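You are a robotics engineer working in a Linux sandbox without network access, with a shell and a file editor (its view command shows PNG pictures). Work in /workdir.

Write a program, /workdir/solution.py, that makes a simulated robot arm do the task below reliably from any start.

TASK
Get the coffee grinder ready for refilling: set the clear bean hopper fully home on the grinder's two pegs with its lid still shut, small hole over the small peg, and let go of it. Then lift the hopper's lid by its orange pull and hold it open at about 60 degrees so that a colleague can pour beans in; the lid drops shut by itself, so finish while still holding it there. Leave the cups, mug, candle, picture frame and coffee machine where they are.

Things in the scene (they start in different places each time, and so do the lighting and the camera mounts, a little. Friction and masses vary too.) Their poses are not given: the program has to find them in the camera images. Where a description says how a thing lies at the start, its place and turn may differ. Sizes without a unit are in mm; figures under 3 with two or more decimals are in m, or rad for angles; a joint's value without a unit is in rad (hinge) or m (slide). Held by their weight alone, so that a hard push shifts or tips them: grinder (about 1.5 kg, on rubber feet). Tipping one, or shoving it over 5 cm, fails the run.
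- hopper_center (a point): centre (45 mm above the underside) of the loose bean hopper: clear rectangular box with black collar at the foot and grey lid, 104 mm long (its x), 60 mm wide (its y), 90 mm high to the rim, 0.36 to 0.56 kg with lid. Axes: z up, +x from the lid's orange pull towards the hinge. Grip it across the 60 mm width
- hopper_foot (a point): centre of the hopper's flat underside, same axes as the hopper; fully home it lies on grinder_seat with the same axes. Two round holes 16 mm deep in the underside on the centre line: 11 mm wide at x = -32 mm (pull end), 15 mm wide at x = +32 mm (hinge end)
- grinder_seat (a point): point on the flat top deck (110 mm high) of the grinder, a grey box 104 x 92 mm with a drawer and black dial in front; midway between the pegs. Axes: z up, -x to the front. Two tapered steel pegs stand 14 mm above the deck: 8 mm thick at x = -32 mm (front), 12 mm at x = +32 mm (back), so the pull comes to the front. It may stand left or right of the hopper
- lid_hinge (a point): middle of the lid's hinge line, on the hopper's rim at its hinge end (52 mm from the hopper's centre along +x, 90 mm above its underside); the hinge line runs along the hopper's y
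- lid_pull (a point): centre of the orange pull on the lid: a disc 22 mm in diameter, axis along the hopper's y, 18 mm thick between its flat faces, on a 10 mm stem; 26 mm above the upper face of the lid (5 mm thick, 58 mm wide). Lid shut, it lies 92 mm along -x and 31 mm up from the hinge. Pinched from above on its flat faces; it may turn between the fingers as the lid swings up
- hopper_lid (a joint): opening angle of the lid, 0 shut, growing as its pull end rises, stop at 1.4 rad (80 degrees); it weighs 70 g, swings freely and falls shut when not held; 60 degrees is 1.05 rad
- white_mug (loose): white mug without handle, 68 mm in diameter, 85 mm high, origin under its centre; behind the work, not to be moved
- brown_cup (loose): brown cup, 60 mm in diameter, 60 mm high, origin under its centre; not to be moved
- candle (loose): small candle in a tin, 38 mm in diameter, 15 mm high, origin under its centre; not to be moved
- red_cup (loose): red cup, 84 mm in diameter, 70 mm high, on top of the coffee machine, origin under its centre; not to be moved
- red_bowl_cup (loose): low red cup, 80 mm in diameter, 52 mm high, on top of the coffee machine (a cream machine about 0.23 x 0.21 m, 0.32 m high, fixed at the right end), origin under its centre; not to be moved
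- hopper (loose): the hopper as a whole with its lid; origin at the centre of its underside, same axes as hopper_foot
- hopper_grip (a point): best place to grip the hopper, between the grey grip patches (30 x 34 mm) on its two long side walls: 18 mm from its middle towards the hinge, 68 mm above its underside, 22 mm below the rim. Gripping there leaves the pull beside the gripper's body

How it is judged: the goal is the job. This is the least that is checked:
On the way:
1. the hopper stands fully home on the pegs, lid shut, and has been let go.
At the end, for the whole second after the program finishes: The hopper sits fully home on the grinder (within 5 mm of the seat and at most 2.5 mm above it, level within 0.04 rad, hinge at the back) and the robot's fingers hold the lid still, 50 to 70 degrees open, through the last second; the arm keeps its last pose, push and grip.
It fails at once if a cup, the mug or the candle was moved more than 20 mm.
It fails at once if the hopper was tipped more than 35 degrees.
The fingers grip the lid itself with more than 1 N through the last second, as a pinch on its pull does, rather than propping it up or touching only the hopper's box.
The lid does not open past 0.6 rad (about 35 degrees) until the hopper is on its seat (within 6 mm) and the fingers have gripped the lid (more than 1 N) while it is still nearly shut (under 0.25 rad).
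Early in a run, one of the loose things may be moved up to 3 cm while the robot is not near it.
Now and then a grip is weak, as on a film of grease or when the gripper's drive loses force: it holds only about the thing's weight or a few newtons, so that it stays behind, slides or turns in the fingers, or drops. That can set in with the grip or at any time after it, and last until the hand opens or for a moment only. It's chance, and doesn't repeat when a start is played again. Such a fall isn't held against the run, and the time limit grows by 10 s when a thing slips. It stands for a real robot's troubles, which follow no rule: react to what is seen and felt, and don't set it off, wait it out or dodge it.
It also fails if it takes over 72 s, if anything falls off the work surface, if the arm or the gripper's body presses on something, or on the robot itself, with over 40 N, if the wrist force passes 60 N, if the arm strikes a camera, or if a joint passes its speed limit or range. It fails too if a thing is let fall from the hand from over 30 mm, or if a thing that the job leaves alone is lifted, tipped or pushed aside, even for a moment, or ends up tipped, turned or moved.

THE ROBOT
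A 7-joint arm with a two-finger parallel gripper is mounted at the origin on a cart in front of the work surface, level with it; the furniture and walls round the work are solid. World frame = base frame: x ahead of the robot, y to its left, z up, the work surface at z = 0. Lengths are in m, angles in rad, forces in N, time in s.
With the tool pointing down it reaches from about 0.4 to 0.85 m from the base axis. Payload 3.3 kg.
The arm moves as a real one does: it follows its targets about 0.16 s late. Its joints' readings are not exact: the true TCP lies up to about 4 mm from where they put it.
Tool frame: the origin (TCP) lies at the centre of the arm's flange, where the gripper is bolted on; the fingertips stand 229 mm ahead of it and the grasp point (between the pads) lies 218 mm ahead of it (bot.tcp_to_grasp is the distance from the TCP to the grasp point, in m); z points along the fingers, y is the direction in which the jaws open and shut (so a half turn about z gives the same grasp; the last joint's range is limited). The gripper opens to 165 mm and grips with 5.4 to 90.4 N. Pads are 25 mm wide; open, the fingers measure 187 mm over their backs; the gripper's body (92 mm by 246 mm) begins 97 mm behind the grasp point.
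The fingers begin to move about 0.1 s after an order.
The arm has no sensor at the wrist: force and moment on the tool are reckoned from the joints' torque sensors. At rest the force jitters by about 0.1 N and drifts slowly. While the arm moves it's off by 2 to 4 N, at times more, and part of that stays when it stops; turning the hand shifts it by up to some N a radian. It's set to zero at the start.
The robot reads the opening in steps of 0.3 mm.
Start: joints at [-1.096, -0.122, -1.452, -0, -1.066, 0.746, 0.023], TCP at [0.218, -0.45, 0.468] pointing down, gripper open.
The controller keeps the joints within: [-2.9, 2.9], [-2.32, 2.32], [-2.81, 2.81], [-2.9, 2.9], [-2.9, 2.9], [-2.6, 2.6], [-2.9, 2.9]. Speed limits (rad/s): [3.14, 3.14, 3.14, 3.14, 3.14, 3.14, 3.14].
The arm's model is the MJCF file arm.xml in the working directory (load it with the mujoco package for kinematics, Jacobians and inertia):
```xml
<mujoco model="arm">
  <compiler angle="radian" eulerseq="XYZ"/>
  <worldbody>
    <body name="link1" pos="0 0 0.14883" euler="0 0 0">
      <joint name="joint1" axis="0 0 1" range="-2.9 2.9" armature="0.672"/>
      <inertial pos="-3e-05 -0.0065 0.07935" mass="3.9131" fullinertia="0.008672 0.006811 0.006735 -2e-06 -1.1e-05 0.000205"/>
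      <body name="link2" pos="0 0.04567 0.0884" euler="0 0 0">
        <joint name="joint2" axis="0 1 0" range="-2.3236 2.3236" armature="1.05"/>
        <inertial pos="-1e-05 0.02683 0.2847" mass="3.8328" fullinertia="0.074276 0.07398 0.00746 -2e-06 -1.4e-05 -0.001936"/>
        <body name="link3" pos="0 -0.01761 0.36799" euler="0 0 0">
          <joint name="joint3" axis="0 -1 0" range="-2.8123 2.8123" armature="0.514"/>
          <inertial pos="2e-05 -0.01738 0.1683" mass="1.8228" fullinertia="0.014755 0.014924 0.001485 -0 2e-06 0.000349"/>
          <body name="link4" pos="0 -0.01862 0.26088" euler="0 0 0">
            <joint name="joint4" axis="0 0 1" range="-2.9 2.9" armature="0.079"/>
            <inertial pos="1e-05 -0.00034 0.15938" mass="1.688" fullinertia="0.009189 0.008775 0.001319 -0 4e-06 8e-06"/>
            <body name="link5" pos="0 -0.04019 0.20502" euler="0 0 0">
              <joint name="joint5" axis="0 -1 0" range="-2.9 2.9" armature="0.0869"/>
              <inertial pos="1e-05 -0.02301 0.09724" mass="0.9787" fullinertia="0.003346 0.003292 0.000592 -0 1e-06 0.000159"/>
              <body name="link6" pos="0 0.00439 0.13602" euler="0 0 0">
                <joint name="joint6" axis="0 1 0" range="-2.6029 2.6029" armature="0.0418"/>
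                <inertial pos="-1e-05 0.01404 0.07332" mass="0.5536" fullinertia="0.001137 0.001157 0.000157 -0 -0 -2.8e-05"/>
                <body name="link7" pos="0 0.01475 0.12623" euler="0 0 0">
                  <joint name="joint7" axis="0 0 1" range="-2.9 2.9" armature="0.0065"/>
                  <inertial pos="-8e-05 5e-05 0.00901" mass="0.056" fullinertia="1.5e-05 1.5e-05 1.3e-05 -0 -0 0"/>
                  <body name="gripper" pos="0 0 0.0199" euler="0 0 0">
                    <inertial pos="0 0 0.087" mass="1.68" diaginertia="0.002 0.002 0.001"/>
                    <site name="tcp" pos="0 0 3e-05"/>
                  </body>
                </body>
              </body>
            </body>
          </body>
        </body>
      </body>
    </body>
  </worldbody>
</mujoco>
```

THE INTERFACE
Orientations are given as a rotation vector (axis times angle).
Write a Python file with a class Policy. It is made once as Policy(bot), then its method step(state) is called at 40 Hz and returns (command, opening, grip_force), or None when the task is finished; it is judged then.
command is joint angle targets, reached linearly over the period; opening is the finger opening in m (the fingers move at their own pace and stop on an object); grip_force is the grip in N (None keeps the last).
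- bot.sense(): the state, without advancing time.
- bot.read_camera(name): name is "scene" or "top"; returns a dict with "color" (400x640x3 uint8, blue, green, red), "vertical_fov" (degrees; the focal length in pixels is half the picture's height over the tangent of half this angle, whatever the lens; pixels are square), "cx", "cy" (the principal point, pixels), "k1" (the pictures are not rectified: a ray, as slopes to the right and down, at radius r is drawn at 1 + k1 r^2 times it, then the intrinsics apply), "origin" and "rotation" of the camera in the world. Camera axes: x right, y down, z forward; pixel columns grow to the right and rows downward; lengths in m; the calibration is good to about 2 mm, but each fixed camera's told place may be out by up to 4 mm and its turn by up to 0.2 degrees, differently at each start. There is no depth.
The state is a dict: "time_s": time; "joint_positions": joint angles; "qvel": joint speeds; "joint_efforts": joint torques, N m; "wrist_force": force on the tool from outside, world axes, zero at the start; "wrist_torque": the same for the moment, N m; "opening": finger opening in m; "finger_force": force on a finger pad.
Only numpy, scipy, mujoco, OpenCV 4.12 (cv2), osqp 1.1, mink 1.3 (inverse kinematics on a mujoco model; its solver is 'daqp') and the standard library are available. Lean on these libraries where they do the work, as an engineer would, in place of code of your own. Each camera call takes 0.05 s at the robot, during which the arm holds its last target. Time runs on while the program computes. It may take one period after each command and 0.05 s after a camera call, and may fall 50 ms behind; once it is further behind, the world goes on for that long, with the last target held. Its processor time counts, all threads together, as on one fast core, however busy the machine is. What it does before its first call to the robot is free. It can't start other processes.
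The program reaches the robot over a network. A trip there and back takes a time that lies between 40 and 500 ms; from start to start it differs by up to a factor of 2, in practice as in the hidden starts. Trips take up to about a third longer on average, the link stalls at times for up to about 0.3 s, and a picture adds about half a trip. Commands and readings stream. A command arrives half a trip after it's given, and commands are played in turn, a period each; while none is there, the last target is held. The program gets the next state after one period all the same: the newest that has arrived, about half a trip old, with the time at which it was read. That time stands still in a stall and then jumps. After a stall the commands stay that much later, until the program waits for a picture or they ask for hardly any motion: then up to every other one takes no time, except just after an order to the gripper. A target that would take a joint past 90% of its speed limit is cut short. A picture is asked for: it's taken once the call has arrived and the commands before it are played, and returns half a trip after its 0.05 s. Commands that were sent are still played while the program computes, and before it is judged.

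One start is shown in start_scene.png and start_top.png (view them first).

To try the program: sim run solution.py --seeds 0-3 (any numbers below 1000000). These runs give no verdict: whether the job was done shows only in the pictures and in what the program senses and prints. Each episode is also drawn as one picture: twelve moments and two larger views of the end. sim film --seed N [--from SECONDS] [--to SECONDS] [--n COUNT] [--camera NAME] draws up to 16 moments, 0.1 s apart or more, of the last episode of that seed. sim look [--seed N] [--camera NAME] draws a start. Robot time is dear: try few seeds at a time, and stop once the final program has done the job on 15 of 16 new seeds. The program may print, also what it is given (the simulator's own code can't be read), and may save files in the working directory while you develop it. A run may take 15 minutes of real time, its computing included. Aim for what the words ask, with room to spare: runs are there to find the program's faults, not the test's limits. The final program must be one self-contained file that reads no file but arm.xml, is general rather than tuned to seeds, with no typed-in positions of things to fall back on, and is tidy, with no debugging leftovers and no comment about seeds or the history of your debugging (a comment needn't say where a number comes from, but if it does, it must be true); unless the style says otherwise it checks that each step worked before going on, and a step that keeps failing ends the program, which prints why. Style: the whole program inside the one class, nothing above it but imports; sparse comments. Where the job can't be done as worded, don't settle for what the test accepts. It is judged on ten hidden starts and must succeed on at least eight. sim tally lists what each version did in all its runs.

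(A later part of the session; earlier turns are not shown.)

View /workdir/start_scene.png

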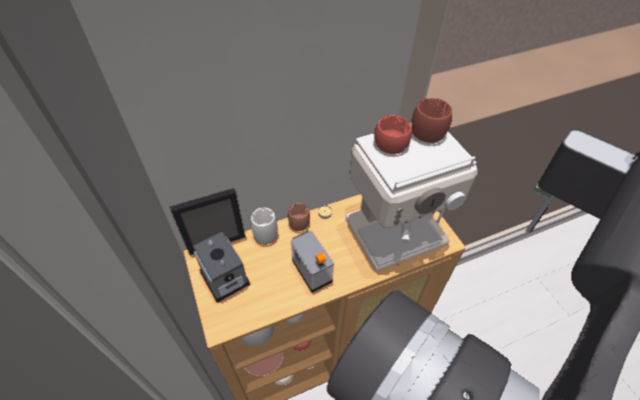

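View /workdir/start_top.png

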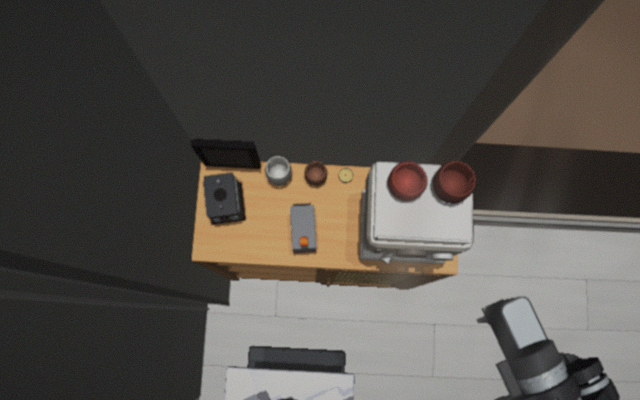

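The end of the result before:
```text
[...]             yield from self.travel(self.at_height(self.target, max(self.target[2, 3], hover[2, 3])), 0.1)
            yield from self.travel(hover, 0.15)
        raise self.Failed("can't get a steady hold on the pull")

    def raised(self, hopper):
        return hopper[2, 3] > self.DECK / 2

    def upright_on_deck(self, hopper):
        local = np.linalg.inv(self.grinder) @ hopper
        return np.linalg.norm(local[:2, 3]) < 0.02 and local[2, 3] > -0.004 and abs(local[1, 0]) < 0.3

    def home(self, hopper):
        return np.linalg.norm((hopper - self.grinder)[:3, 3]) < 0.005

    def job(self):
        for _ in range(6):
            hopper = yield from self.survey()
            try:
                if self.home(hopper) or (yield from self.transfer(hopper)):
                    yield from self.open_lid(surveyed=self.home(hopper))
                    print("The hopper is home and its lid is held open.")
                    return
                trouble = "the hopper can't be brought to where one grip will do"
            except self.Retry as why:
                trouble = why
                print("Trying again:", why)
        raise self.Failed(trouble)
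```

```bash
cd /workdir && python -m py_compile solution.py && wc solution.py && sed -n 1,300p solution.py
```

```bash
cd /workdir && sed -n 300,620p solution.py
```

```bash
cd /workdir && sed -n '620,$p' solution.py; sim tally
```

```text
  755  4193 37757 solution.py
from itertools import combinations, product

import cv2
import mink
import mujoco
import numpy as np
from scipy.spatial.transform import Rotation, Slerp


class Policy:
    """Seats the bean hopper on the grinder, then holds its lid open by the pull.

    Poses are 4x4 matrices; a hand pose has its origin at the grasp point.
    """

    class Failed(Exception):
        """The job can't go on."""

    class Retry(Exception):
        """A step went wrong and the hand is empty again."""

    DT = 0.025
    COUNTER = (0.41, 0.685, -0.154, 0.278)
    LANE = (0.48, 0.06)
    LOOKOUT = (0.26, -0.25, 0.40)

    DECK = 0.110
    PEG = 0.014
    PULL = np.array([-0.040, 0.0, 0.121])
    HINGE = np.array([0.052, 0.0, 0.090])
    LID_ANGLE = 1.05

    CARRY_FORCE = 35.0
    SLIDE_FORCE = 10.0
    PINCH_FORCE = 5.4
    MARGIN = 0.009
    LEAST_GAP = 0.002
    MAX_TURN_COS = np.cos(2.25)
    SPARE = 0.022
    SLIP = 0.006

    # Boxes as (low corner, high corner). The built-in surroundings, which the hand keeps out of:
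    KEEP_OUT = np.array([
        [[0.300, 0.278, 0.0], [0.800, 0.400, 1.200]],    # side wall
        [[0.699, -0.500, 0.0], [0.800, 0.400, 1.200]],   # back wall
        [[0.425, -0.384, 0.0], [0.635, -0.154, 0.320]],  # coffee machine
        [[0.515, -0.384, 0.0], [0.635, -0.175, 0.370]],  # room for the cups on it
        [[0.661, 0.110, 0.0], [0.699, 0.263, 0.183]],    # picture frame
    ])
    GRINDER_BOX = np.array([[-0.056, -0.046, -0.110], [0.056, 0.046, 0.0]])
    HOPPER_BOX = np.array([[-0.052, -0.030, 0.001], [0.052, 0.030, 0.093]])
    FINGER_BOX = np.array([[-0.0125, 0.0, -0.097], [0.0125, 0.011, 0.011]])
    CARRIAGE_BOX = np.array([[-0.026, 0.0, -0.111], [0.026, 0.041, -0.092]])
    HOUSING_BOX = np.array([[-0.028, -0.123, -0.217], [0.028, 0.123, -0.111]])
    SLIDES_BOX = np.array([[-0.028, -0.123, -0.111], [0.028, 0.123, -0.097]])
    CAMERA_BOX = np.array([[-0.064, -0.022, -0.157], [-0.028, 0.022, -0.097]])
    WRIST_BOX = np.array([[-0.055, -0.055, -0.400], [0.055, 0.055, -0.330]])

    def __init__(self, bot):
        self.bot = bot
        arm = mujoco.MjModel.from_xml_path("arm.xml")
        self.ik = mink.Configuration(arm)
        self.fk = mink.Configuration(arm)
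        self.reach = mink.FrameTask("tcp", "site", 1.0, 0.5, lm_damping=1e-4)
        self.posture = mink.PostureTask(arm, 2e-3 * np.array([0, 1, 1, 1, 1, 1, 0]))
        self.limits = [mink.ConfigurationLimit(arm)]
        self.tool = self.pose([0, 0, bot.tcp_to_grasp])
        self.state = bot.sense()
        self.ik.update(self.state["joint_positions"])
        self.posture.set_target(self.ik.q)
        self.target = self.hand()
        self.opening, self.grip_force = self.state["opening"], self.CARRY_FORCE
        self.grinder = None
        self.cups = []
        self.finger_wires = np.vstack([self.wires(self.FINGER_BOX), self.wires(self.CARRIAGE_BOX)])
        self.hand_wires = np.vstack([self.wires(box) for box in
                                     (self.HOUSING_BOX, self.SLIDES_BOX, self.CAMERA_BOX, self.WRIST_BOX)])
        self.scene_offset = np.zeros(3)
        self.arm_offset = np.zeros(3)
        self.outline_bias = np.zeros(3)
        self.script = self.job()

    def step(self, state):
        self.state = state
        try:
            next(self.script)
        except StopIteration:
            return None
        except self.Failed as why:
            print("Giving up:", why)
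            return None
        return self.ik.q, self.opening, self.grip_force

    # Geometry

    @staticmethod
    def pose(position=(0, 0, 0), axes="z", angles=0.0):
        T = np.eye(4)
        T[:3, :3] = Rotation.from_euler(axes, angles).as_matrix()
        T[:3, 3] = position
        return T

    @staticmethod
    def shifted(T, offset):
        T = T.copy()
        T[:3, 3] += offset
        return T

    def at_height(self, T, z):
        return self.shifted(T, [0, 0, z - T[2, 3]])

    @staticmethod
    def carry(T, points):
        return points @ T[:3, :3].T + T[:3, 3]

    @staticmethod
    def corners(box):
        return np.array(list(product(*box.T)))

    def wires(self, box):
        return np.vstack([np.linspace(a, b, int(np.linalg.norm(b - a) / 0.005) + 2)
                          for a, b in combinations(self.corners(box), 2) if np.count_nonzero(b - a) == 1])

    def down(self, position, yaw=0.0, lean=0.0):
        """Hand pointing down, turned by yaw, its wrist leaning to the right by lean."""
        return self.pose(position, "XZY", [lean, yaw, np.pi])

    def hand(self):
        self.fk.update(self.state["joint_positions"])
        return self.fk.get_transform_frame_to_world("tcp", "site").as_matrix() @ self.tool

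    # Vision

    @staticmethod
    def project(cam, points):
        p = (points - cam["origin"]) @ Rotation.from_rotvec(cam["rotation"]).as_matrix()
        slope = p[..., :2] / p[..., 2:]
        slope = slope * (1 + cam["k1"] * (slope ** 2).sum(-1, keepdims=True))
        focal = cam["color"].shape[0] / 2 / np.tan(np.radians(cam["vertical_fov"]) / 2)
        return slope * focal + [cam["cx"], cam["cy"]]

    def sample(self, cam, points):
        uv = self.project(cam, points).astype(np.float32).reshape(-1, points.shape[-2], 2)
        return cv2.remap(cam["color"], uv, None, cv2.INTER_CUBIC).astype(np.float32).reshape(points.shape)

    @staticmethod
    def grid(x0, x1, y0, y1, z, step):
        x, y = np.meshgrid(np.arange(x0, x1 + step / 2, step), np.arange(y0, y1 + step / 2, step), indexing="ij")
        return np.stack([x, y, np.full_like(x, z)], -1)

    @staticmethod
    def ring_mean(image, inner, outer, step, sixth=None):
        n = int(outer / step) + 1
        offsets = np.mgrid[-n:n + 1, -n:n + 1] * step
        r = np.hypot(*offsets)
        kernel = np.clip((outer - r) / step + 0.5, 0, 1) - np.clip((inner - r) / step + 0.5, 0, 1) * (inner > 0)
        if sixth is not None:
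            kernel *= np.floor(np.arctan2(*offsets) * 3 / np.pi) % 6 == sixth
        return cv2.filter2D(image, -1, kernel / kernel.sum())

    @staticmethod
    def warmth(image):
        return (image[..., 2] - image[..., 0]) / (image[..., 2] + image[..., 0] + 10)

    def on_counter(self, area, inset):
        low, high = np.reshape(self.COUNTER, (2, 2)).T
        return ((area[..., :2] > low + inset) & (area[..., :2] < high - inset)).all(-1)

    def pull_score(self, cam, area):
        image = self.sample(cam, area)
        warm = self.warmth(image) * (image[..., 1] > 0.25 * image[..., 2])
        return self.ring_mean(warm, 0, 0.008, 0.002) - self.ring_mean(warm, 0.015, 0.021, 0.002)

    def pull_centre(self, cam, rough):
        """Centre of the orange blob near rough, on the level plane through it; None if there is none."""
        area = rough + self.grid(-0.03, 0.03, -0.03, 0.03, 0, 0.002)
        score = self.pull_score(cam, area) * (np.linalg.norm(area - rough, axis=-1) < 0.02)
        if score.max() < 0.3:
            return None
        near = self.grid(-0.022, 0.022, -0.022, 0.022, 0, 0.0005)
        radius = np.linalg.norm(near, axis=-1)
        near += area.reshape(-1, 3)[score.argmax()]
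        warm = self.warmth(cv2.GaussianBlur(self.sample(cam, near), (0, 0), 1.5))
        warm /= np.median(warm[radius < 0.006])
        core = cv2.dilate(((warm > 0.85) & (radius < 0.016)).astype(np.uint8), np.ones((13, 13)))
        return near[(core > 0) & (warm > 0.6)].mean(0)

    def throat_score(self, cam, area):
        """The grinder's deck has a dark round throat midway between the pegs."""
        image = self.sample(cam, area)
        level = np.log(image.mean(-1) + 8)
        around = np.min([self.ring_mean(level, 0.018, 0.026, 0.002, i) for i in range(6)], 0)
        wood = self.ring_mean(np.clip(self.warmth(image) / 0.1 - 1.5, 0, 1), 0.018, 0.030, 0.002)
        return (around - self.ring_mean(level, 0, 0.012, 0.002) - 2 * wood) * self.on_counter(area, 0.04)

    def throat_centre(self, cam, rough):
        near = rough + self.grid(-0.03, 0.03, -0.03, 0.03, 0, 0.0005)
        radius = np.linalg.norm(near - rough, axis=-1)
        level = self.sample(cam, near).mean(-1)
        level = np.minimum(level, np.median(level[np.abs(radius - 0.023) < 0.004]))
        rim = self.ring_mean(level, 0.015, 0.019, 0.0005) - self.ring_mean(level, 0.011, 0.015, 0.0005)
        rim *= radius < 0.01
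        return np.average(near, (0, 1), np.maximum(rim - 0.9 * rim.max(), 1e-12))

    def box_yaw(self, cams, anchors, front, back, half_width, span):
        """Turn about the anchor at which a level rectangle's four sides meet the sharpest edges."""
        side = self.grid(front + 0.006, back - 0.006, -0.006, 0.006, 0, 0.001)[::2]
        end = self.grid(-0.006, 0.006, 0.006 - half_width, half_width - 0.006, 0, 0.001).swapaxes(0, 1)[::2]
        strips = [side + [0, half_width, 0], side - [0, half_width, 0], end + [front, 0, 0], end + [back, 0, 0]]

        def sharpness(yaws):
            turns = Rotation.from_euler("z", yaws[:, None]).as_matrix()
            total = 0
            for cam, anchor in zip(cams, anchors):
                for strip in strips:
                    image = np.sqrt(self.sample(cam, np.einsum("nij,abj->nabi", turns, strip) + anchor))
                    total += len(strip) * np.linalg.norm(np.diff(image.mean(1), axis=1), axis=(1, 2))
            return total

        yaws = np.arange(-span, span, 0.04)
        yaws = yaws[sharpness(yaws).argmax()] + np.linspace(-0.05, 0.05, 21)
        score = sharpness(yaws)
        return np.average(yaws, weights=np.maximum(score - np.median(score), 1e-6) ** 2)

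    def find_grinder(self, cams):
        area = self.grid(*self.COUNTER, self.DECK, 0.002)
        score = sum(self.throat_score(cam, area) for cam in cams)
        if score.max() < 0.4:
            return False
        spots = [self.throat_centre(cam, area.reshape(-1, 3)[score.argmax()]) for cam in cams]
        self.scene_offset = (spots[0] - spots[1]) / 2
        self.grinder = self.pose(np.mean(spots, 0), "z", self.box_yaw(cams, spots, -0.052, 0.052, 0.036, 0.75))
        return True

    def find_hopper(self, cams):
        """Pose of the upright hopper, on the counter or on the grinder; None if it isn't seen."""
        best, rough = 0.25, None
        for foot in (0.0, self.DECK + self.PEG / 2):
            area = self.grid(*self.COUNTER, foot + self.PULL[2], 0.002)
            score = np.minimum(self.pull_score(cams[0], area + self.scene_offset),
                               self.pull_score(cams[1], area - self.scene_offset))
            if score.max() > best:
                best, rough = score.max(), area.reshape(-1, 3)[score.argmax()]
        if rough is None:
            return None
        spots = [self.pull_centre(cam, rough) for cam in cams]
        if any(spot is None for spot in spots):
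            return None
        if rough[2] > self.DECK + self.PULL[2]:
            rays = [(spot - cam["origin"]) / (spot - cam["origin"])[2] for cam, spot in zip(cams, spots)]
            parallax = rays[0] - rays[1]
            rise = (spots[1] - spots[0] + 2 * self.scene_offset) @ parallax / (parallax @ parallax)
            spots = [spot + rise * ray for spot, ray in zip(spots, rays)]
        yaw = self.box_yaw(cams, [spot - [0, 0, 0.026] for spot in spots], -0.012, 0.092, 0.029, 1.5)
        return self.pose(np.mean(spots, 0), "z", yaw) @ self.pose(-self.PULL)

    def find_cups(self, top, hopper):
        """Against the wood the mug is greyer, the cup redder and the candle yellower."""
        self.cups = []
        for name, radius, height in (("mug", 0.034, 0.085), ("cup", 0.030, 0.060), ("candle", 0.019, 0.015)):
            area = self.grid(*np.add(self.COUNTER, [-0.03, 0.03, -0.03, 0.03]), height / 2, 0.002)
            b, g, r = np.moveaxis(cv2.GaussianBlur(np.sqrt(self.sample(top, area) + 1), (0, 0), 1.5), -1, 0)
            counter = self.on_counter(area, 0.015)
            warm, hue = (r - b) / (r + b), (r - g) / (np.abs(r - b) + 0.3)
            warm, hue = warm / np.median(warm[counter]), hue - np.median(hue[counter])
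            if name == "mug":
                like = np.clip(1.6 - 2 * warm, 0, 1) * np.clip(g / np.median(g) - 0.5, 0, 0.6)
            else:
                like = np.clip(hue / 0.2 - 0.5 if name == "cup" else -hue / 0.15, 0, 1) * np.clip(3 * warm - 1, 0, 1)
            for thing, half in ((hopper, [0.056, 0.036]), (self.grinder, [0.056, 0.046])):
                local = self.carry(np.linalg.inv(thing), area - [0.012, 0, 0])
                like[(np.abs(local[..., :2]) < half).all(-1)] = 0
            score = self.ring_mean(like, 0, radius, 0.002) - self.ring_mean(like, radius, radius + 0.008, 0.002)
            self.cups.append((area.reshape(-1, 3)[(score * counter).argmax(), :2], radius + 0.003, height))

    def hand_mask(self, cam):
        mask = np.zeros(cam["color"].shape[:2], np.uint8)
        finger = self.FINGER_BOX + [0, self.state["opening"] / 2, 0]
        for box in (finger, np.sort(finger * [1, -1, 1], 0), self.HOUSING_BOX, self.CAMERA_BOX):
            corners = self.corners(box + [[-0.004], [0.004]])
            pixels = self.project(cam, self.carry(self.target, corners) + self.scene_offset - self.arm_offset)
            cv2.fillConvexPoly(mask, cv2.convexHull(pixels.round().astype(np.int32)), 1)
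        return mask

    def outline_error(self, cam, hopper):
        """Level offset of the hopper from the given pose, by its outline and black collar where the hand leaves them seen."""
        hopper = self.shifted(hopper, self.scene_offset)
        pixel = lambda points: self.project(cam, self.carry(hopper, np.array(points)))
        hull = cv2.convexHull(pixel(self.corners(self.HOPPER_BOX)).astype(np.float32))[:, 0]
        edges = [(a, b, False) for a, b in zip(hull, np.roll(hull, 1, 0))]
        edges.append((*pixel([[-0.052, 0.03, 0.017], [-0.052, -0.03, 0.017]]), True))
        edges.append((*pixel([[-0.052, -0.03, 0.001], [-0.052, 0.03, 0.001]]), True))
        image = np.log(cam["color"].astype(np.float32) + 25)
        hidden = self.hand_mask(cam)

        def match(shifts):
            total, count = np.zeros(len(shifts)), 0
            for a, b, collar in edges:
                length = np.linalg.norm(b - a)
                normal = 0.8 * np.array([b[1] - a[1], a[0] - b[0]]) / length
```

```text
                normal = 0.8 * np.array([b[1] - a[1], a[0] - b[0]]) / length
                points = np.linspace(a, b, int(length) + 2)[1:-1]
                points = points[hidden[tuple(points[:, ::-1].round().astype(int).T)] == 0]
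                if len(points):
                    outer, inner = (cv2.remap(image, (shifts[:, None] + points + n).astype(np.float32), None, cv2.INTER_CUBIC)
                                    for n in (normal, -normal))
                    step = outer - inner
                    contrast = 2 * step.mean(-1) if collar else np.linalg.norm(step, axis=-1) / np.sqrt(3)
                    total, count = total + np.tanh(contrast / 0.6).sum(1), count + len(points)
            return total / max(count, 30)

        shifts = self.grid(-14, 14, -14, 14, 0, 1.0).reshape(-1, 3)[:, :2]
        favour = np.where(np.abs(shifts).max(1) <= 1, 1.0, 0.75)
        shifts = shifts[(favour * match(shifts)).argmax()] + shifts / 10
        score = match(shifts)
        if score.max() < 0.3:
            return None
        shift = np.average(shifts, 0, np.maximum(score - 0.95 * score.max(), 1e-9))
        front = self.carry(hopper, np.array([-0.052, 0, 0.02]))
        jacobian = (self.project(cam, front + 0.001 * np.eye(3)[:2]) - self.project(cam, front)).T / 0.001
        return np.append(np.linalg.solve(jacobian, shift), 0) - self.outline_bias

    def looks_home(self, cam, if_hidden):
        """Seen from above and in front, a hopper that stands too high seems to stand too far back."""
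        error = self.outline_error(cam, self.grinder)
        return if_hidden if error is None else abs(error @ self.grinder[:3, 0]) < 0.004

    def pull_error(self, cam, expected):
        expected = expected + self.scene_offset
        seen = self.pull_centre(cam, expected)
        return None if seen is None else seen - expected

    def grinder_moved(self, scene):
        """True if neither camera sees the throat in its place and one sees it nearby."""
        area = self.grid(-0.07, 0.07, -0.07, 0.07, 0, 0.002)
        away = np.linalg.norm(area, axis=-1)
        area += self.grinder[:3, 3]
        score = self.throat_score(scene, area + self.scene_offset)
        if score[away < 0.004].max() < 0.2:
            score = np.maximum(score, self.throat_score(self.bot.read_camera("top"), area - self.scene_offset))
        return score[away < 0.004].max() < 0.15 and score[away < 0.04].max() > 0.25

    # Planning

    def gap(self, points):
        """Least distance from the points to anything but the hopper; negative inside."""
        def outside(excess):
            return (np.linalg.norm(np.maximum(excess, 0), axis=-1) + np.minimum(excess.max(-1), 0)).min()

        local = self.carry(np.linalg.inv(self.grinder), points)
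        gaps = [outside(np.maximum(self.GRINDER_BOX[0] - local, local - self.GRINDER_BOX[1]))]
        gaps += [outside(np.maximum(low - points, points - high)) for low, high in self.KEEP_OUT]
        gaps += [outside(np.c_[np.linalg.norm(points[:, :2] - centre, axis=1) - radius, points[:, 2] - height])
                 for centre, radius, height in self.cups]
        return min(gaps)

    def fingers(self, opening):
        finger = self.finger_wires + [0, opening / 2, 0]
        return np.vstack([finger, finger * [1, -1, 1]])

    def hand_gap(self, T, opening):
        return self.gap(self.carry(T, np.vstack([self.hand_wires, self.fingers(opening)])))

    def level_grips(self):
        """(hand pose on the hopper, width between the pads), best first.

        The hand is too long to grip across the width beside the wall or the machine; there it takes the two ends.
        """
        across = [(self.down([x, 0, 0.068]), 0.060) for x in (0.008, 0.018, -0.005)]
        along = [(self.down([-0.0005, 0, z], yaw, lean), 0.105) for z in (0.066, 0.080)
                 for lean in (0, 0.1, -0.1, 0.2, -0.2, 0.3, -0.3) for yaw in (-np.pi / 2, np.pi / 2)]
        return across + along

    def sliding_grips(self):
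        """End grips with the hand tipped away from the back wall; good for sliding the hopper, not for lifting it."""
        return [(self.pose([0, 0, 0.078], "y", -tip) @ self.down([0, 0, 0], -np.pi / 2, lean), 0.107)
                for tip in (0.2, 0.28) for lean in (0, 0.15, -0.15, 0.3)]

    def grip_gaps(self, hopper, grips):
        hands = [(hopper @ grip, width) for grip, width in grips]
        return np.array([self.hand_gap(T, width + self.SPARE) if T[1, 1] > self.MAX_TURN_COS else -1 for T, width in hands])

    def hopper_gap(self, start, goal):
        """Room round the hopper on the straight way between two poses."""
        wires = self.wires(self.HOPPER_BOX)
        return min(map(self.gap, np.linspace(self.carry(start, wires), self.carry(goal, wires), 8)))

    def choose(self, gaps):
        """The first option with a full margin, or else the roomiest."""
        return int(np.minimum(gaps, self.MARGIN).argmax())

    def free_spots(self, near):
        front, _, right, left = self.COUNTER
        spots = self.grid(front + 0.07, front + 0.11, right, left, 0, 0.02).reshape(-1, 3)
        for spot in map(self.pose, spots[np.linalg.norm(spots - near[:3, 3], axis=1).argsort()]):
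            if self.gap(self.carry(spot, self.wires(self.HOPPER_BOX))) > 0.02:
                yield spot

    def plan_leg(self, hopper):
        """(how, grip, width, goal): seat the hopper if one grip fits both places, else first get it into the open."""
        grips = self.level_grips()
        here, there = self.grip_gaps(hopper, grips), self.grip_gaps(self.grinder, grips)
        if there.max() < self.LEAST_GAP:
            raise self.Failed("the hand has no room over the grinder")
        needed = min(there.max(), self.MARGIN) - 0.002
        direct = np.minimum(here, there)
        if direct.max() >= needed and not self.raised(hopper):
            return "seat", *grips[self.choose(direct)], self.grinder
        if here.max() < needed and not self.raised(hopper):
            sliding = self.sliding_grips()
            for distance in (0.06, 0.045, 0.03, 0.015):
                goal = self.shifted(hopper, [-distance, 0, 0])
                gaps = np.minimum(self.grip_gaps(hopper, sliding), self.grip_gaps(goal, sliding))
                if (gaps.max() > max(here.max(), self.LEAST_GAP) and goal[0, 3] > self.COUNTER[0] + 0.07
                        and self.hopper_gap(hopper, goal) > 0.005 and self.grip_gaps(goal, grips).max() >= needed):
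                    return "slide", *sliding[self.choose(gaps)], goal
        needed = max(min(needed, here.max() - 0.002), self.LEAST_GAP)
        if direct.max() < needed or self.raised(hopper):
            for spot in self.free_spots(hopper) if here.max() >= needed else ():
                between = self.grip_gaps(spot, grips)
                if min(np.minimum(here, between).max(), np.minimum(between, there).max()) >= needed:
                    return "regrip", *grips[self.choose(np.minimum(here, between))], spot
        if direct.max() < self.LEAST_GAP:
            raise self.Failed("the hand has no room to grip the hopper")
        return "seat", *grips[self.choose(direct)], self.grinder

    def swing(self, angle):
        """Where the pull is with the lid open by angle."""
        return self.carry(self.grinder @ self.pose(self.HINGE, "y", angle), self.PULL - self.HINGE)

    def plan_pinch(self):
        """Hand pose on the pull and its width between the pads, leaning no more than the wall or the machine asks."""
        options, gaps = [], []
        arc = [self.swing(a) - self.swing(0) for a in np.linspace(0, self.LID_ANGLE, 8)]
        for lean in sorted(np.linspace(-0.69, 0.69, 47), key=abs):
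            pinch = self.grinder @ self.down(self.PULL, 0, lean) @ self.pose([0, 0, -0.011 * abs(np.sin(lean))])
            options.append((pinch, 0.018 * np.cos(lean) + 0.022 * abs(np.sin(lean))))
            gaps.append(min(self.hand_gap(self.shifted(pinch, offset), 0.045) for offset in arc))
            if gaps[-1] >= self.MARGIN:
                break
        if max(gaps) < self.LEAST_GAP:
            raise self.Failed("the hand has no room to pinch the pull")
        return options[self.choose(gaps)]

    # Motion

    def aim(self, T):
        self.target = T
        self.reach.set_target(mink.SE3.from_matrix(T @ np.linalg.inv(self.tool)))
        for _ in range(2):
            self.ik.integrate_inplace(
                mink.solve_ik(self.ik, [self.reach, self.posture], 1.0, "daqp", 1e-8, limits=self.limits), 1.0)

    def wait(self, seconds):
        for _ in range(round(seconds / self.DT)):
            yield

    def ramp(self, seconds):
        u = np.linspace(0, 1, int(seconds / self.DT) + 2)[1:]
        return u ** 3 * (10 - 15 * u + 6 * u ** 2)

    def line(self, goal, speed):
        start = self.target
        turns = Rotation.from_matrix([start[:3, :3], goal[:3, :3]])
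        shift = goal[:3, 3] - start[:3, 3]
        seconds = 0.3 + max(np.linalg.norm(shift) / speed, (turns[0].inv() * turns[1]).magnitude() / 0.9)
        u = self.ramp(seconds)
        path = np.tile(np.eye(4), (len(u), 1, 1))
        path[:, :3, :3] = Slerp([0, 1], turns)(np.clip(u, 0, 1)).as_matrix()
        path[:, :3, 3] = start[:3, 3] + u[:, None] * shift
        return path

    def hop(self, goal):
        """Straight up to the goal's height and, as the rise ends, across to it."""
        rise = self.line(self.at_height(self.target, goal[2, 3]), 0.18)[:, 2, 3]
        across = self.line(self.at_height(goal, self.target[2, 3]), 0.2)
        path = np.concatenate([np.tile(self.target, (round(0.7 * len(rise)), 1, 1)), across])
        path[:, 2, 3] = np.pad(rise, (0, len(path) - len(rise)), "edge")
        return path

    def follow(self, path, watch=None):
        """Play a path; False as soon as watch() reports trouble."""
        for T in path:
            self.aim(T)
            yield
            if watch and watch():
                return False
        return True

    def travel(self, goal, speed=0.35, watch=None):
        return (yield from self.follow(self.line(goal, speed), watch))

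    def settle(self):
        for _ in range(40):
            yield
            if np.linalg.norm((self.hand() - self.target)[:3, 3]) < 0.0004 and np.abs(self.state["qvel"]).max() < 0.01:
                return

    def rest_force(self):
        yield from self.settle()
        readings = []
        for _ in range(5):
            yield
            readings.append(self.state["wrist_force"])
        return np.mean(readings, 0)

    def bump(self, limit):
        start = self.state["wrist_force"]
        return lambda: np.linalg.norm(self.state["wrist_force"] - start) > limit

    def via_lane(self, goal, opening):
        """Go by the middle of the counter, the one place where the hand has room to turn."""
        lane = np.array([*self.LANE, 0.30])
        if self.target[0, 3] > self.COUNTER[0]:
            if self.target[2, 3] < 0.29:
                yield from self.travel(self.at_height(self.target, 0.29), 0.25)
            yield from self.travel(self.shifted(self.target, lane - self.target[:3, 3]))
        self.opening = opening
        if goal[0, 3] > self.COUNTER[0]:
            yield from self.travel(self.shifted(goal, lane - goal[:3, 3]))
        yield from self.travel(goal, 0.25)

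    def look(self):
        yield from self.settle()
        return self.bot.read_camera("scene")

    def release(self, opening):
        self.opening = opening
        for _ in range(60):
            yield
            if self.state["opening"] > opening - 0.002:
                return
        raise self.Failed("the fingers don't open")

    def clamp(self, width, force):
        """Close slowly, feel which finger touches first, centre the hand on the thing and grip it."""
        jaws = self.target[:3, 1]
        self.grip_force = self.PINCH_FORCE
        yield from self.settle()
        forces, push = [self.state["wrist_force"] @ jaws], 0.0
        while abs(push) < 0.6 and self.state["finger_force"] < 2 and self.opening > width - 0.008:
            self.opening -= 0.014 * self.DT
            yield
            forces.append(self.state["wrist_force"] @ jaws)
            if self.state["finger_force"] > 0.1:
                push = np.mean(forces[-2:]) - np.median(forces[-20:])
        touched = self.state["opening"] + 0.001
        if abs(push) >= 0.6 and touched > width + 0.002:
            self.opening = touched
            level = jaws * [1, 1, 0]
            shift = np.sign(push) * (touched - width) / 2 * level / (level @ level)
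            self.arm_offset = self.arm_offset + shift
            yield from self.travel(self.shifted(self.target, shift), 0.05)
            yield from self.settle()
        # Aiming only just inside the width keeps the fingers from snapping shut on the pull if the hopper slides out.
        self.opening, self.grip_force = width - 0.005, force
        for _ in range(40):
            yield
            if self.state["finger_force"] > 0.8 * force:
                break
        yield from self.wait(0.1)
        return self.firm() and abs(self.state["opening"] - width) < 0.004

    def firm(self):
        return self.state["finger_force"] > 0.5 * self.grip_force

    def empty(self):
        return self.state["finger_force"] < 0.2

    def touch_down(self, lowest, speed):
        """Lower the hand until its load rests on something; returns the hand's height there."""
        base = yield from self.rest_force()
        for _ in range(400):
            height = self.hand()[2, 3]
            force = self.state["wrist_force"] - base
            if force[2] > 8 or np.linalg.norm(force[:2]) > 10 or height < lowest or self.empty():
                break
            # The target never runs far ahead of the arm, which bounds the push when the link stalls.
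            if height - self.target[2, 3] < 0.3 * speed:
                self.aim(self.shifted(self.target, [0, 0, -speed * self.DT]))
            yield
        self.aim(self.at_height(self.target, height))
        return height

    # The job

    def survey(self):
        """Move out of both cameras' way and return the hopper's pose; also locates the grinder and the cups."""
        yield from self.via_lane(self.down(self.LOOKOUT, -0.8), 0.1)
        for _ in range(3):
            cams = [self.bot.read_camera(name) for name in ("scene", "top")]
            hopper = None if self.grinder is None else self.find_hopper(cams)
            if (hopper is None or not self.raised(hopper)) and self.find_grinder(cams):
                hopper = self.find_hopper(cams)
            if hopper is not None and (not self.raised(hopper) or self.upright_on_deck(hopper)):
                self.find_cups(cams[1], hopper)
                return hopper
            yield from self.wait(0.3)
        raise self.Failed("can't see the grinder" if self.grinder is None else "can't see the hopper standing upright")

    def pick(self, hopper, grip, width, force):
        goal = self.shifted(hopper @ grip, self.arm_offset)
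        tips = self.carry(goal, self.fingers(width + self.SPARE))[:, 2].min() - hopper[2, 3]
        above_pull, above_lid = (self.shifted(goal, [0, 0, z - tips]) for z in (0.149, 0.107))
        self.outline_bias = np.zeros(3)
        yield from self.via_lane(above_pull, width + self.SPARE)
        if not self.raised(hopper):
            yield from self.check_unmoved(hopper)
        yield from self.travel(above_lid, 0.1)
        if not self.raised(hopper):
            self.outline_bias = yield from self.check_unmoved(hopper)
        if not (yield from self.travel(goal, 0.035, self.bump(7))):
            raise self.Retry("the hand met something on its way to the hopper")
        if not (yield from self.clamp(width, force)):
            yield from self.release(width + self.SPARE)
            raise self.Retry("no firm grip on the hopper")

    def check_unmoved(self, hopper):
        """Returns the small error with which the outline shows the unmoved hopper."""
        cam = yield from self.look()
        error = self.outline_error(cam, hopper)
```

```text
        error = self.outline_error(cam, hopper)
        if error is not None and np.linalg.norm(error) > 0.004:
            raise self.Retry("the hopper has moved")
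        if self.grinder_moved(cam):
            raise self.Retry("the grinder has moved")
        return np.zeros(3) if error is None else error

    def held_error(self, cam, grip):
        """Where the camera sees the carried hopper, against where the hand should have it."""
        error = self.outline_error(cam, self.shifted(self.target @ np.linalg.inv(grip), -self.arm_offset))
        return np.zeros(3) if error is None else error

    def set_down(self, place, width):
        """Stand the hopper at place, allowing for it to hang low in the fingers, and let go."""
        if not self.empty() and np.linalg.norm((place - self.target)[:2, 3]) > 0.005:
            yield from self.travel(self.at_height(place, self.target[2, 3]), 0.2, self.empty)
        if not self.empty() and self.target[2, 3] > place[2, 3] + 0.04:
            yield from self.travel(self.shifted(place, [0, 0, 0.04]), 0.2, self.empty)
        if not self.empty():
            yield from self.touch_down(place[2, 3] - 0.004, 0.016)
        yield from self.release(width + self.SPARE)

    def insert(self, place, error):
        """Lower the hopper over the pegs, trying around the place if it lands on their tips; False if it won't go."""
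        # A large error means that the hopper hangs low or askew in the fingers rather than off to one side.
        size = np.linalg.norm(error)
        ring = [0.006 * np.array([np.cos(a), np.sin(a), 0]) - error for a in np.pi / 3 * np.array([0, 3, 1, 4, 2, 5])]
        offsets = [-error] + ring
        if size > 0.003:
            offsets.insert(1, np.zeros(3))
        if size > 0.008:
            offsets = [np.zeros(3)]
        for offset in offsets:
            yield from self.travel(self.at_height(self.shifted(place, offset), self.target[2, 3]), 0.05)
            short = (yield from self.touch_down(place[2, 3] - 0.004, 0.011)) - place[2, 3]
            if short < 0.009 or self.empty():
                return True
            if size > 0.003 and self.looks_home((yield from self.look()), if_hidden=False):
                return True
            yield from self.travel(self.at_height(self.target, place[2, 3] + max(short, self.PEG) + 0.003), 0.05)
        return False

    def transfer(self, hopper):
        """Move the hopper one leg; True if that left it on the pegs."""
        how, grip, width, goal = self.plan_leg(hopper)
        yield from self.pick(hopper, grip, width, self.SLIDE_FORCE if how == "slide" else self.CARRY_FORCE)
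        origin, place = self.target, self.shifted(goal @ grip, self.arm_offset)
        if how == "slide":
            yield from self.travel(place, 0.06, self.bump(12))
            yield from self.settle()
            yield from self.release(width + self.SPARE)
            return False
        low = how == "regrip" and not self.raised(hopper) and self.hopper_gap(hopper, goal) > 0.012
        above = self.at_height(place, grip[2, 3] + (0.02 if low else self.DECK + self.PEG + 0.016))

        # Check the grip just off the ground, where a slip does no harm.
        yield from self.travel(self.shifted(origin, [0, 0, 0.018]), 0.06)
        cam = yield from self.look()
        trouble = "the grip on the hopper is slipping"
        if not self.raised(hopper) and self.grinder_moved(cam):
            trouble = "the grinder has moved"
        elif self.firm() and (self.raised(hopper) or np.linalg.norm(self.held_error(cam, grip)) < self.SLIP):
            if (yield from self.follow(self.hop(above), self.empty)):
                if how == "regrip":
                    yield from self.set_down(place, width)
                    return False
                if (yield from self.insert(place, self.held_error((yield from self.look()), grip))):
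                    yield from self.release(width + self.SPARE)
                    return True
                trouble = "the hopper doesn't go over the pegs"
                yield from self.travel(self.at_height(self.target, max(above[2, 3], self.target[2, 3] + 0.012)), 0.1)
        yield from self.set_down(origin, width)
        raise self.Retry(trouble)

    def lid_held(self, start_error):
        """The pull has neither slipped nor is creeping, the grip is firm and the hopper is still home."""
        errors = [start_error]
        for _ in range(2):
            cam = yield from self.look()
            errors.append(self.pull_error(cam, self.swing(self.LID_ANGLE)))
            yield from self.wait(0.4)
        if all(error is not None for error in errors):
            slip, creep = np.abs(np.diff(errors, axis=0) @ self.grinder[:3, 0])
            if slip > 0.008 or creep > 0.001:
                return False
        return self.firm() and self.looks_home(cam, if_hidden=True)

    def open_lid(self, surveyed):
        pinch, width = self.plan_pinch()
        hover = self.shifted(pinch, self.arm_offset + [0, 0, 0.06])
        yield from self.via_lane(hover, width + 0.016)
        for _ in range(4):
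            error = self.pull_error((yield from self.look()), self.swing(0))
            if error is None or np.linalg.norm(error) > 0.005:
                if not surveyed:
                    raise self.Retry("the hopper doesn't look home on the pegs")
                error = np.zeros(3)
            goal = self.shifted(pinch, self.arm_offset + error)
            reached = yield from self.travel(goal, 0.035, self.bump(7))
            if reached and (yield from self.clamp(width, self.PINCH_FORCE)):
                error = self.pull_error(self.bot.read_camera("scene"), self.swing(0))
                # The hand keeps its attitude, so the pull turns between the lightly closed pads.
                arc = [self.shifted(self.target, self.swing(a) - self.swing(0)) for a in self.LID_ANGLE * self.ramp(2.8)]
                if (yield from self.follow(arc, self.empty)):
                    if (yield from self.lid_held(error)):
                        return
                    yield from self.follow(arc[::-1], self.empty)
            print("Trying again: no steady hold on the pull")
            yield from self.release(width + 0.016)
            yield from self.travel(self.at_height(self.target, max(self.target[2, 3], hover[2, 3])), 0.1)
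            yield from self.travel(hover, 0.15)
        raise self.Failed("can't get a steady hold on the pull")

    def raised(self, hopper):
        return hopper[2, 3] > self.DECK / 2

    def upright_on_deck(self, hopper):
        local = np.linalg.inv(self.grinder) @ hopper
        return np.linalg.norm(local[:2, 3]) < 0.02 and local[2, 3] > -0.004 and abs(local[1, 0]) < 0.3

    def home(self, hopper):
        return np.linalg.norm((hopper - self.grinder)[:3, 3]) < 0.005

    def job(self):
        for _ in range(6):
            hopper = yield from self.survey()
            try:
                if self.home(hopper) or (yield from self.transfer(hopper)):
                    yield from self.open_lid(surveyed=self.home(hopper))
                    print("The hopper is home and its lid is held open.")
                    return
                trouble = "the hopper can't be brought to where one grip will do"
            except self.Retry as why:
                trouble = why
                print("Trying again:", why)
        raise self.Failed(trouble)
versions 1-6: 32 runs
version 7, dev.py: 1 runs, on seeds 0; peak wrist force 15 N, highest fall 0 mm, largest shift of a thing to be left alone 0 mm
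version 8, dev.py: 5 runs, on seeds 1-3,20-21; peak wrist force 15 N, highest fall 0 mm, largest shift of a thing to be left alone 0 mm
version 9, dev.py: 6 runs, on seeds 100-105; peak wrist force 14 N, highest fall 0 mm, largest shift of a thing to be left alone 0 mm
version 10, fault.py: 1 runs, on seeds 102; peak wrist force 14 N, highest fall 0 mm, largest shift of a thing to be left alone 0 mm
version 11, fault.py: 1 runs, on seeds 101; peak wrist force 13 N, highest fall 31 mm, largest shift of a thing to be left alone 0 mm
version 12, fault.py: 1 runs, on seeds 103; peak wrist force 6 N, highest fall 11 mm, largest shift of a thing to be left alone 0 mm
version 13, fault.py: 1 runs, on seeds 104; peak wrist force 13 N, highest fall 0 mm, largest shift of a thing to be left alone 0 mm
version 14, fault.py: 1 runs, on seeds 105; peak wrist force 18 N, highest fall 8 mm, largest shift of a thing to be left alone 0 mm
version 15, fault.py: 1 runs, on seeds 100; peak wrist force 7 N, highest fall 12 mm, largest shift of a thing to be left alone 10 mm
version 16, fault.py: 1 runs, on seeds 105; peak wrist force 16 N, highest fall 0 mm, largest shift of a thing to be left alone 0 mm
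version 17, dev.py: 6 runs, on seeds 110-115; peak wrist force 31 N, highest fall 0 mm, largest shift of a thing to be left alone 0 mm
version 18, dev.py: 3 runs, on seeds 110,112,115; peak wrist force 14 N, highest fall 0 mm, largest shift of a thing to be left alone 0 mm
The program as it stands hasn't run.
```

```bash
cd /workdir && python - <<'E'
s=open('solution.py').read()
def r(a,b):
    global s
    assert s.count(a)==1,a
    s=s.replace(a,b)
r("""    COUNTER = (0.41, 0.685, -0.154, 0.278)
    LANE = (0.48, 0.06)
    LOOKOUT = (0.26, -0.25, 0.40)
""","""    COUNTER = (0.41, 0.685, -0.154, 0.278)  # area searched: x from, x to, y from, y to
    LANE = (0.48, 0.06)
    LOOKOUT = (0.26, -0.25, 0.40)
""")
r("""    SPARE = 0.022
""","""    SPARE = 0.022  # extra opening while the fingers go down round the hopper
""")
r("""    # Boxes as (low corner, high corner). The built-in surroundings, which the hand keeps out of:
""","""    # Boxes are (low corner, high corner). The fixed surroundings, in the world frame:
""")
r("""    GRINDER_BOX = np""","""    # The things and the parts of the hand, each in its own frame:
    GRINDER_BOX = np""")
r("""        self.scene_offset = np.zeros(3)
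        self.arm_offset = np.zeros(3)
""","""        self.scene_offset = np.zeros(3)  # half the disagreement between the two cameras
        self.arm_offset = np.zeros(3)  # arm against cameras, learnt by touch
""")
r('''        """Level offset of the hopper from the given pose, by its outline and black collar where the hand leaves them seen."""
        hopper = self.shifted(hopper, self.scene_offset)
        pixel = lambda points: self.project(cam, self.carry(hopper, np.array(points)))
''','''        """Level offset of the hopper from the given pose, by its outline and black collar; None if they are hidden."""
        def pixel(points):
            return self.project(cam, self.carry(hopper, np.array(points)))

        hopper = self.shifted(hopper, self.scene_offset)
''')
r("""                    outer, inner = (cv2.remap(image, (shifts[:, None] + points + n).astype(np.float32), None, cv2.INTER_CUBIC)
                                    for n in (normal, -normal))
""","""                    outer, inner = (cv2.remap(image, np.float32(shifts[:, None] + points + n), None, cv2.INTER_CUBIC)
                                    for n in (normal, -normal))
""")
r("""        return np.array([self.hand_gap(T, width + self.SPARE) if T[1, 1] > self.MAX_TURN_COS else -1 for T, width in hands])
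""","""        return np.array([self.hand_gap(T, width + self.SPARE) if T[1, 1] > self.MAX_TURN_COS else -1
                         for T, width in hands])
""")
r("""                arc = [self.shifted(self.target, self.swing(a) - self.swing(0)) for a in self.LID_ANGLE * self.ramp(2.8)]
""","""                angles = self.LID_ANGLE * self.ramp(2.8)
                arc = [self.shifted(self.target, self.swing(a) - self.swing(0)) for a in angles]
""")
r("""            yield from self.travel(place, 0.06, self.bump(12))
            yield from self.settle()
            yield from self.release(width + self.SPARE)
            return False
""","""            slid = yield from self.travel(place, 0.06, self.bump(12))
            yield from self.settle()
            yield from self.release(width + self.SPARE)
            if not slid:
                raise self.Retry("the hopper met something while sliding")
            return False
""")
open('solution.py','w').write(s)
E
awk 'length>120{print FILENAME": "FNR": "length}' solution.py; python -m py_compile solution.py; sim run solution.py --seeds 115
```

```text
seed 115: ran (45.13 s, 0.59 s of it while the program computed)
  peaks (forces smoothed over 0.04 s; joint_speed as a share of its limit): {'wrist_N': 13.39, 'joint_speed': 0.64}
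  printed:
    Trying again: the grinder has moved
    The hopper is home and its lid is held open.
seed 115 drawn, picture: /workdir/pics/film_61_115.png
1 run
```

View /workdir/pics/film_61_115.png

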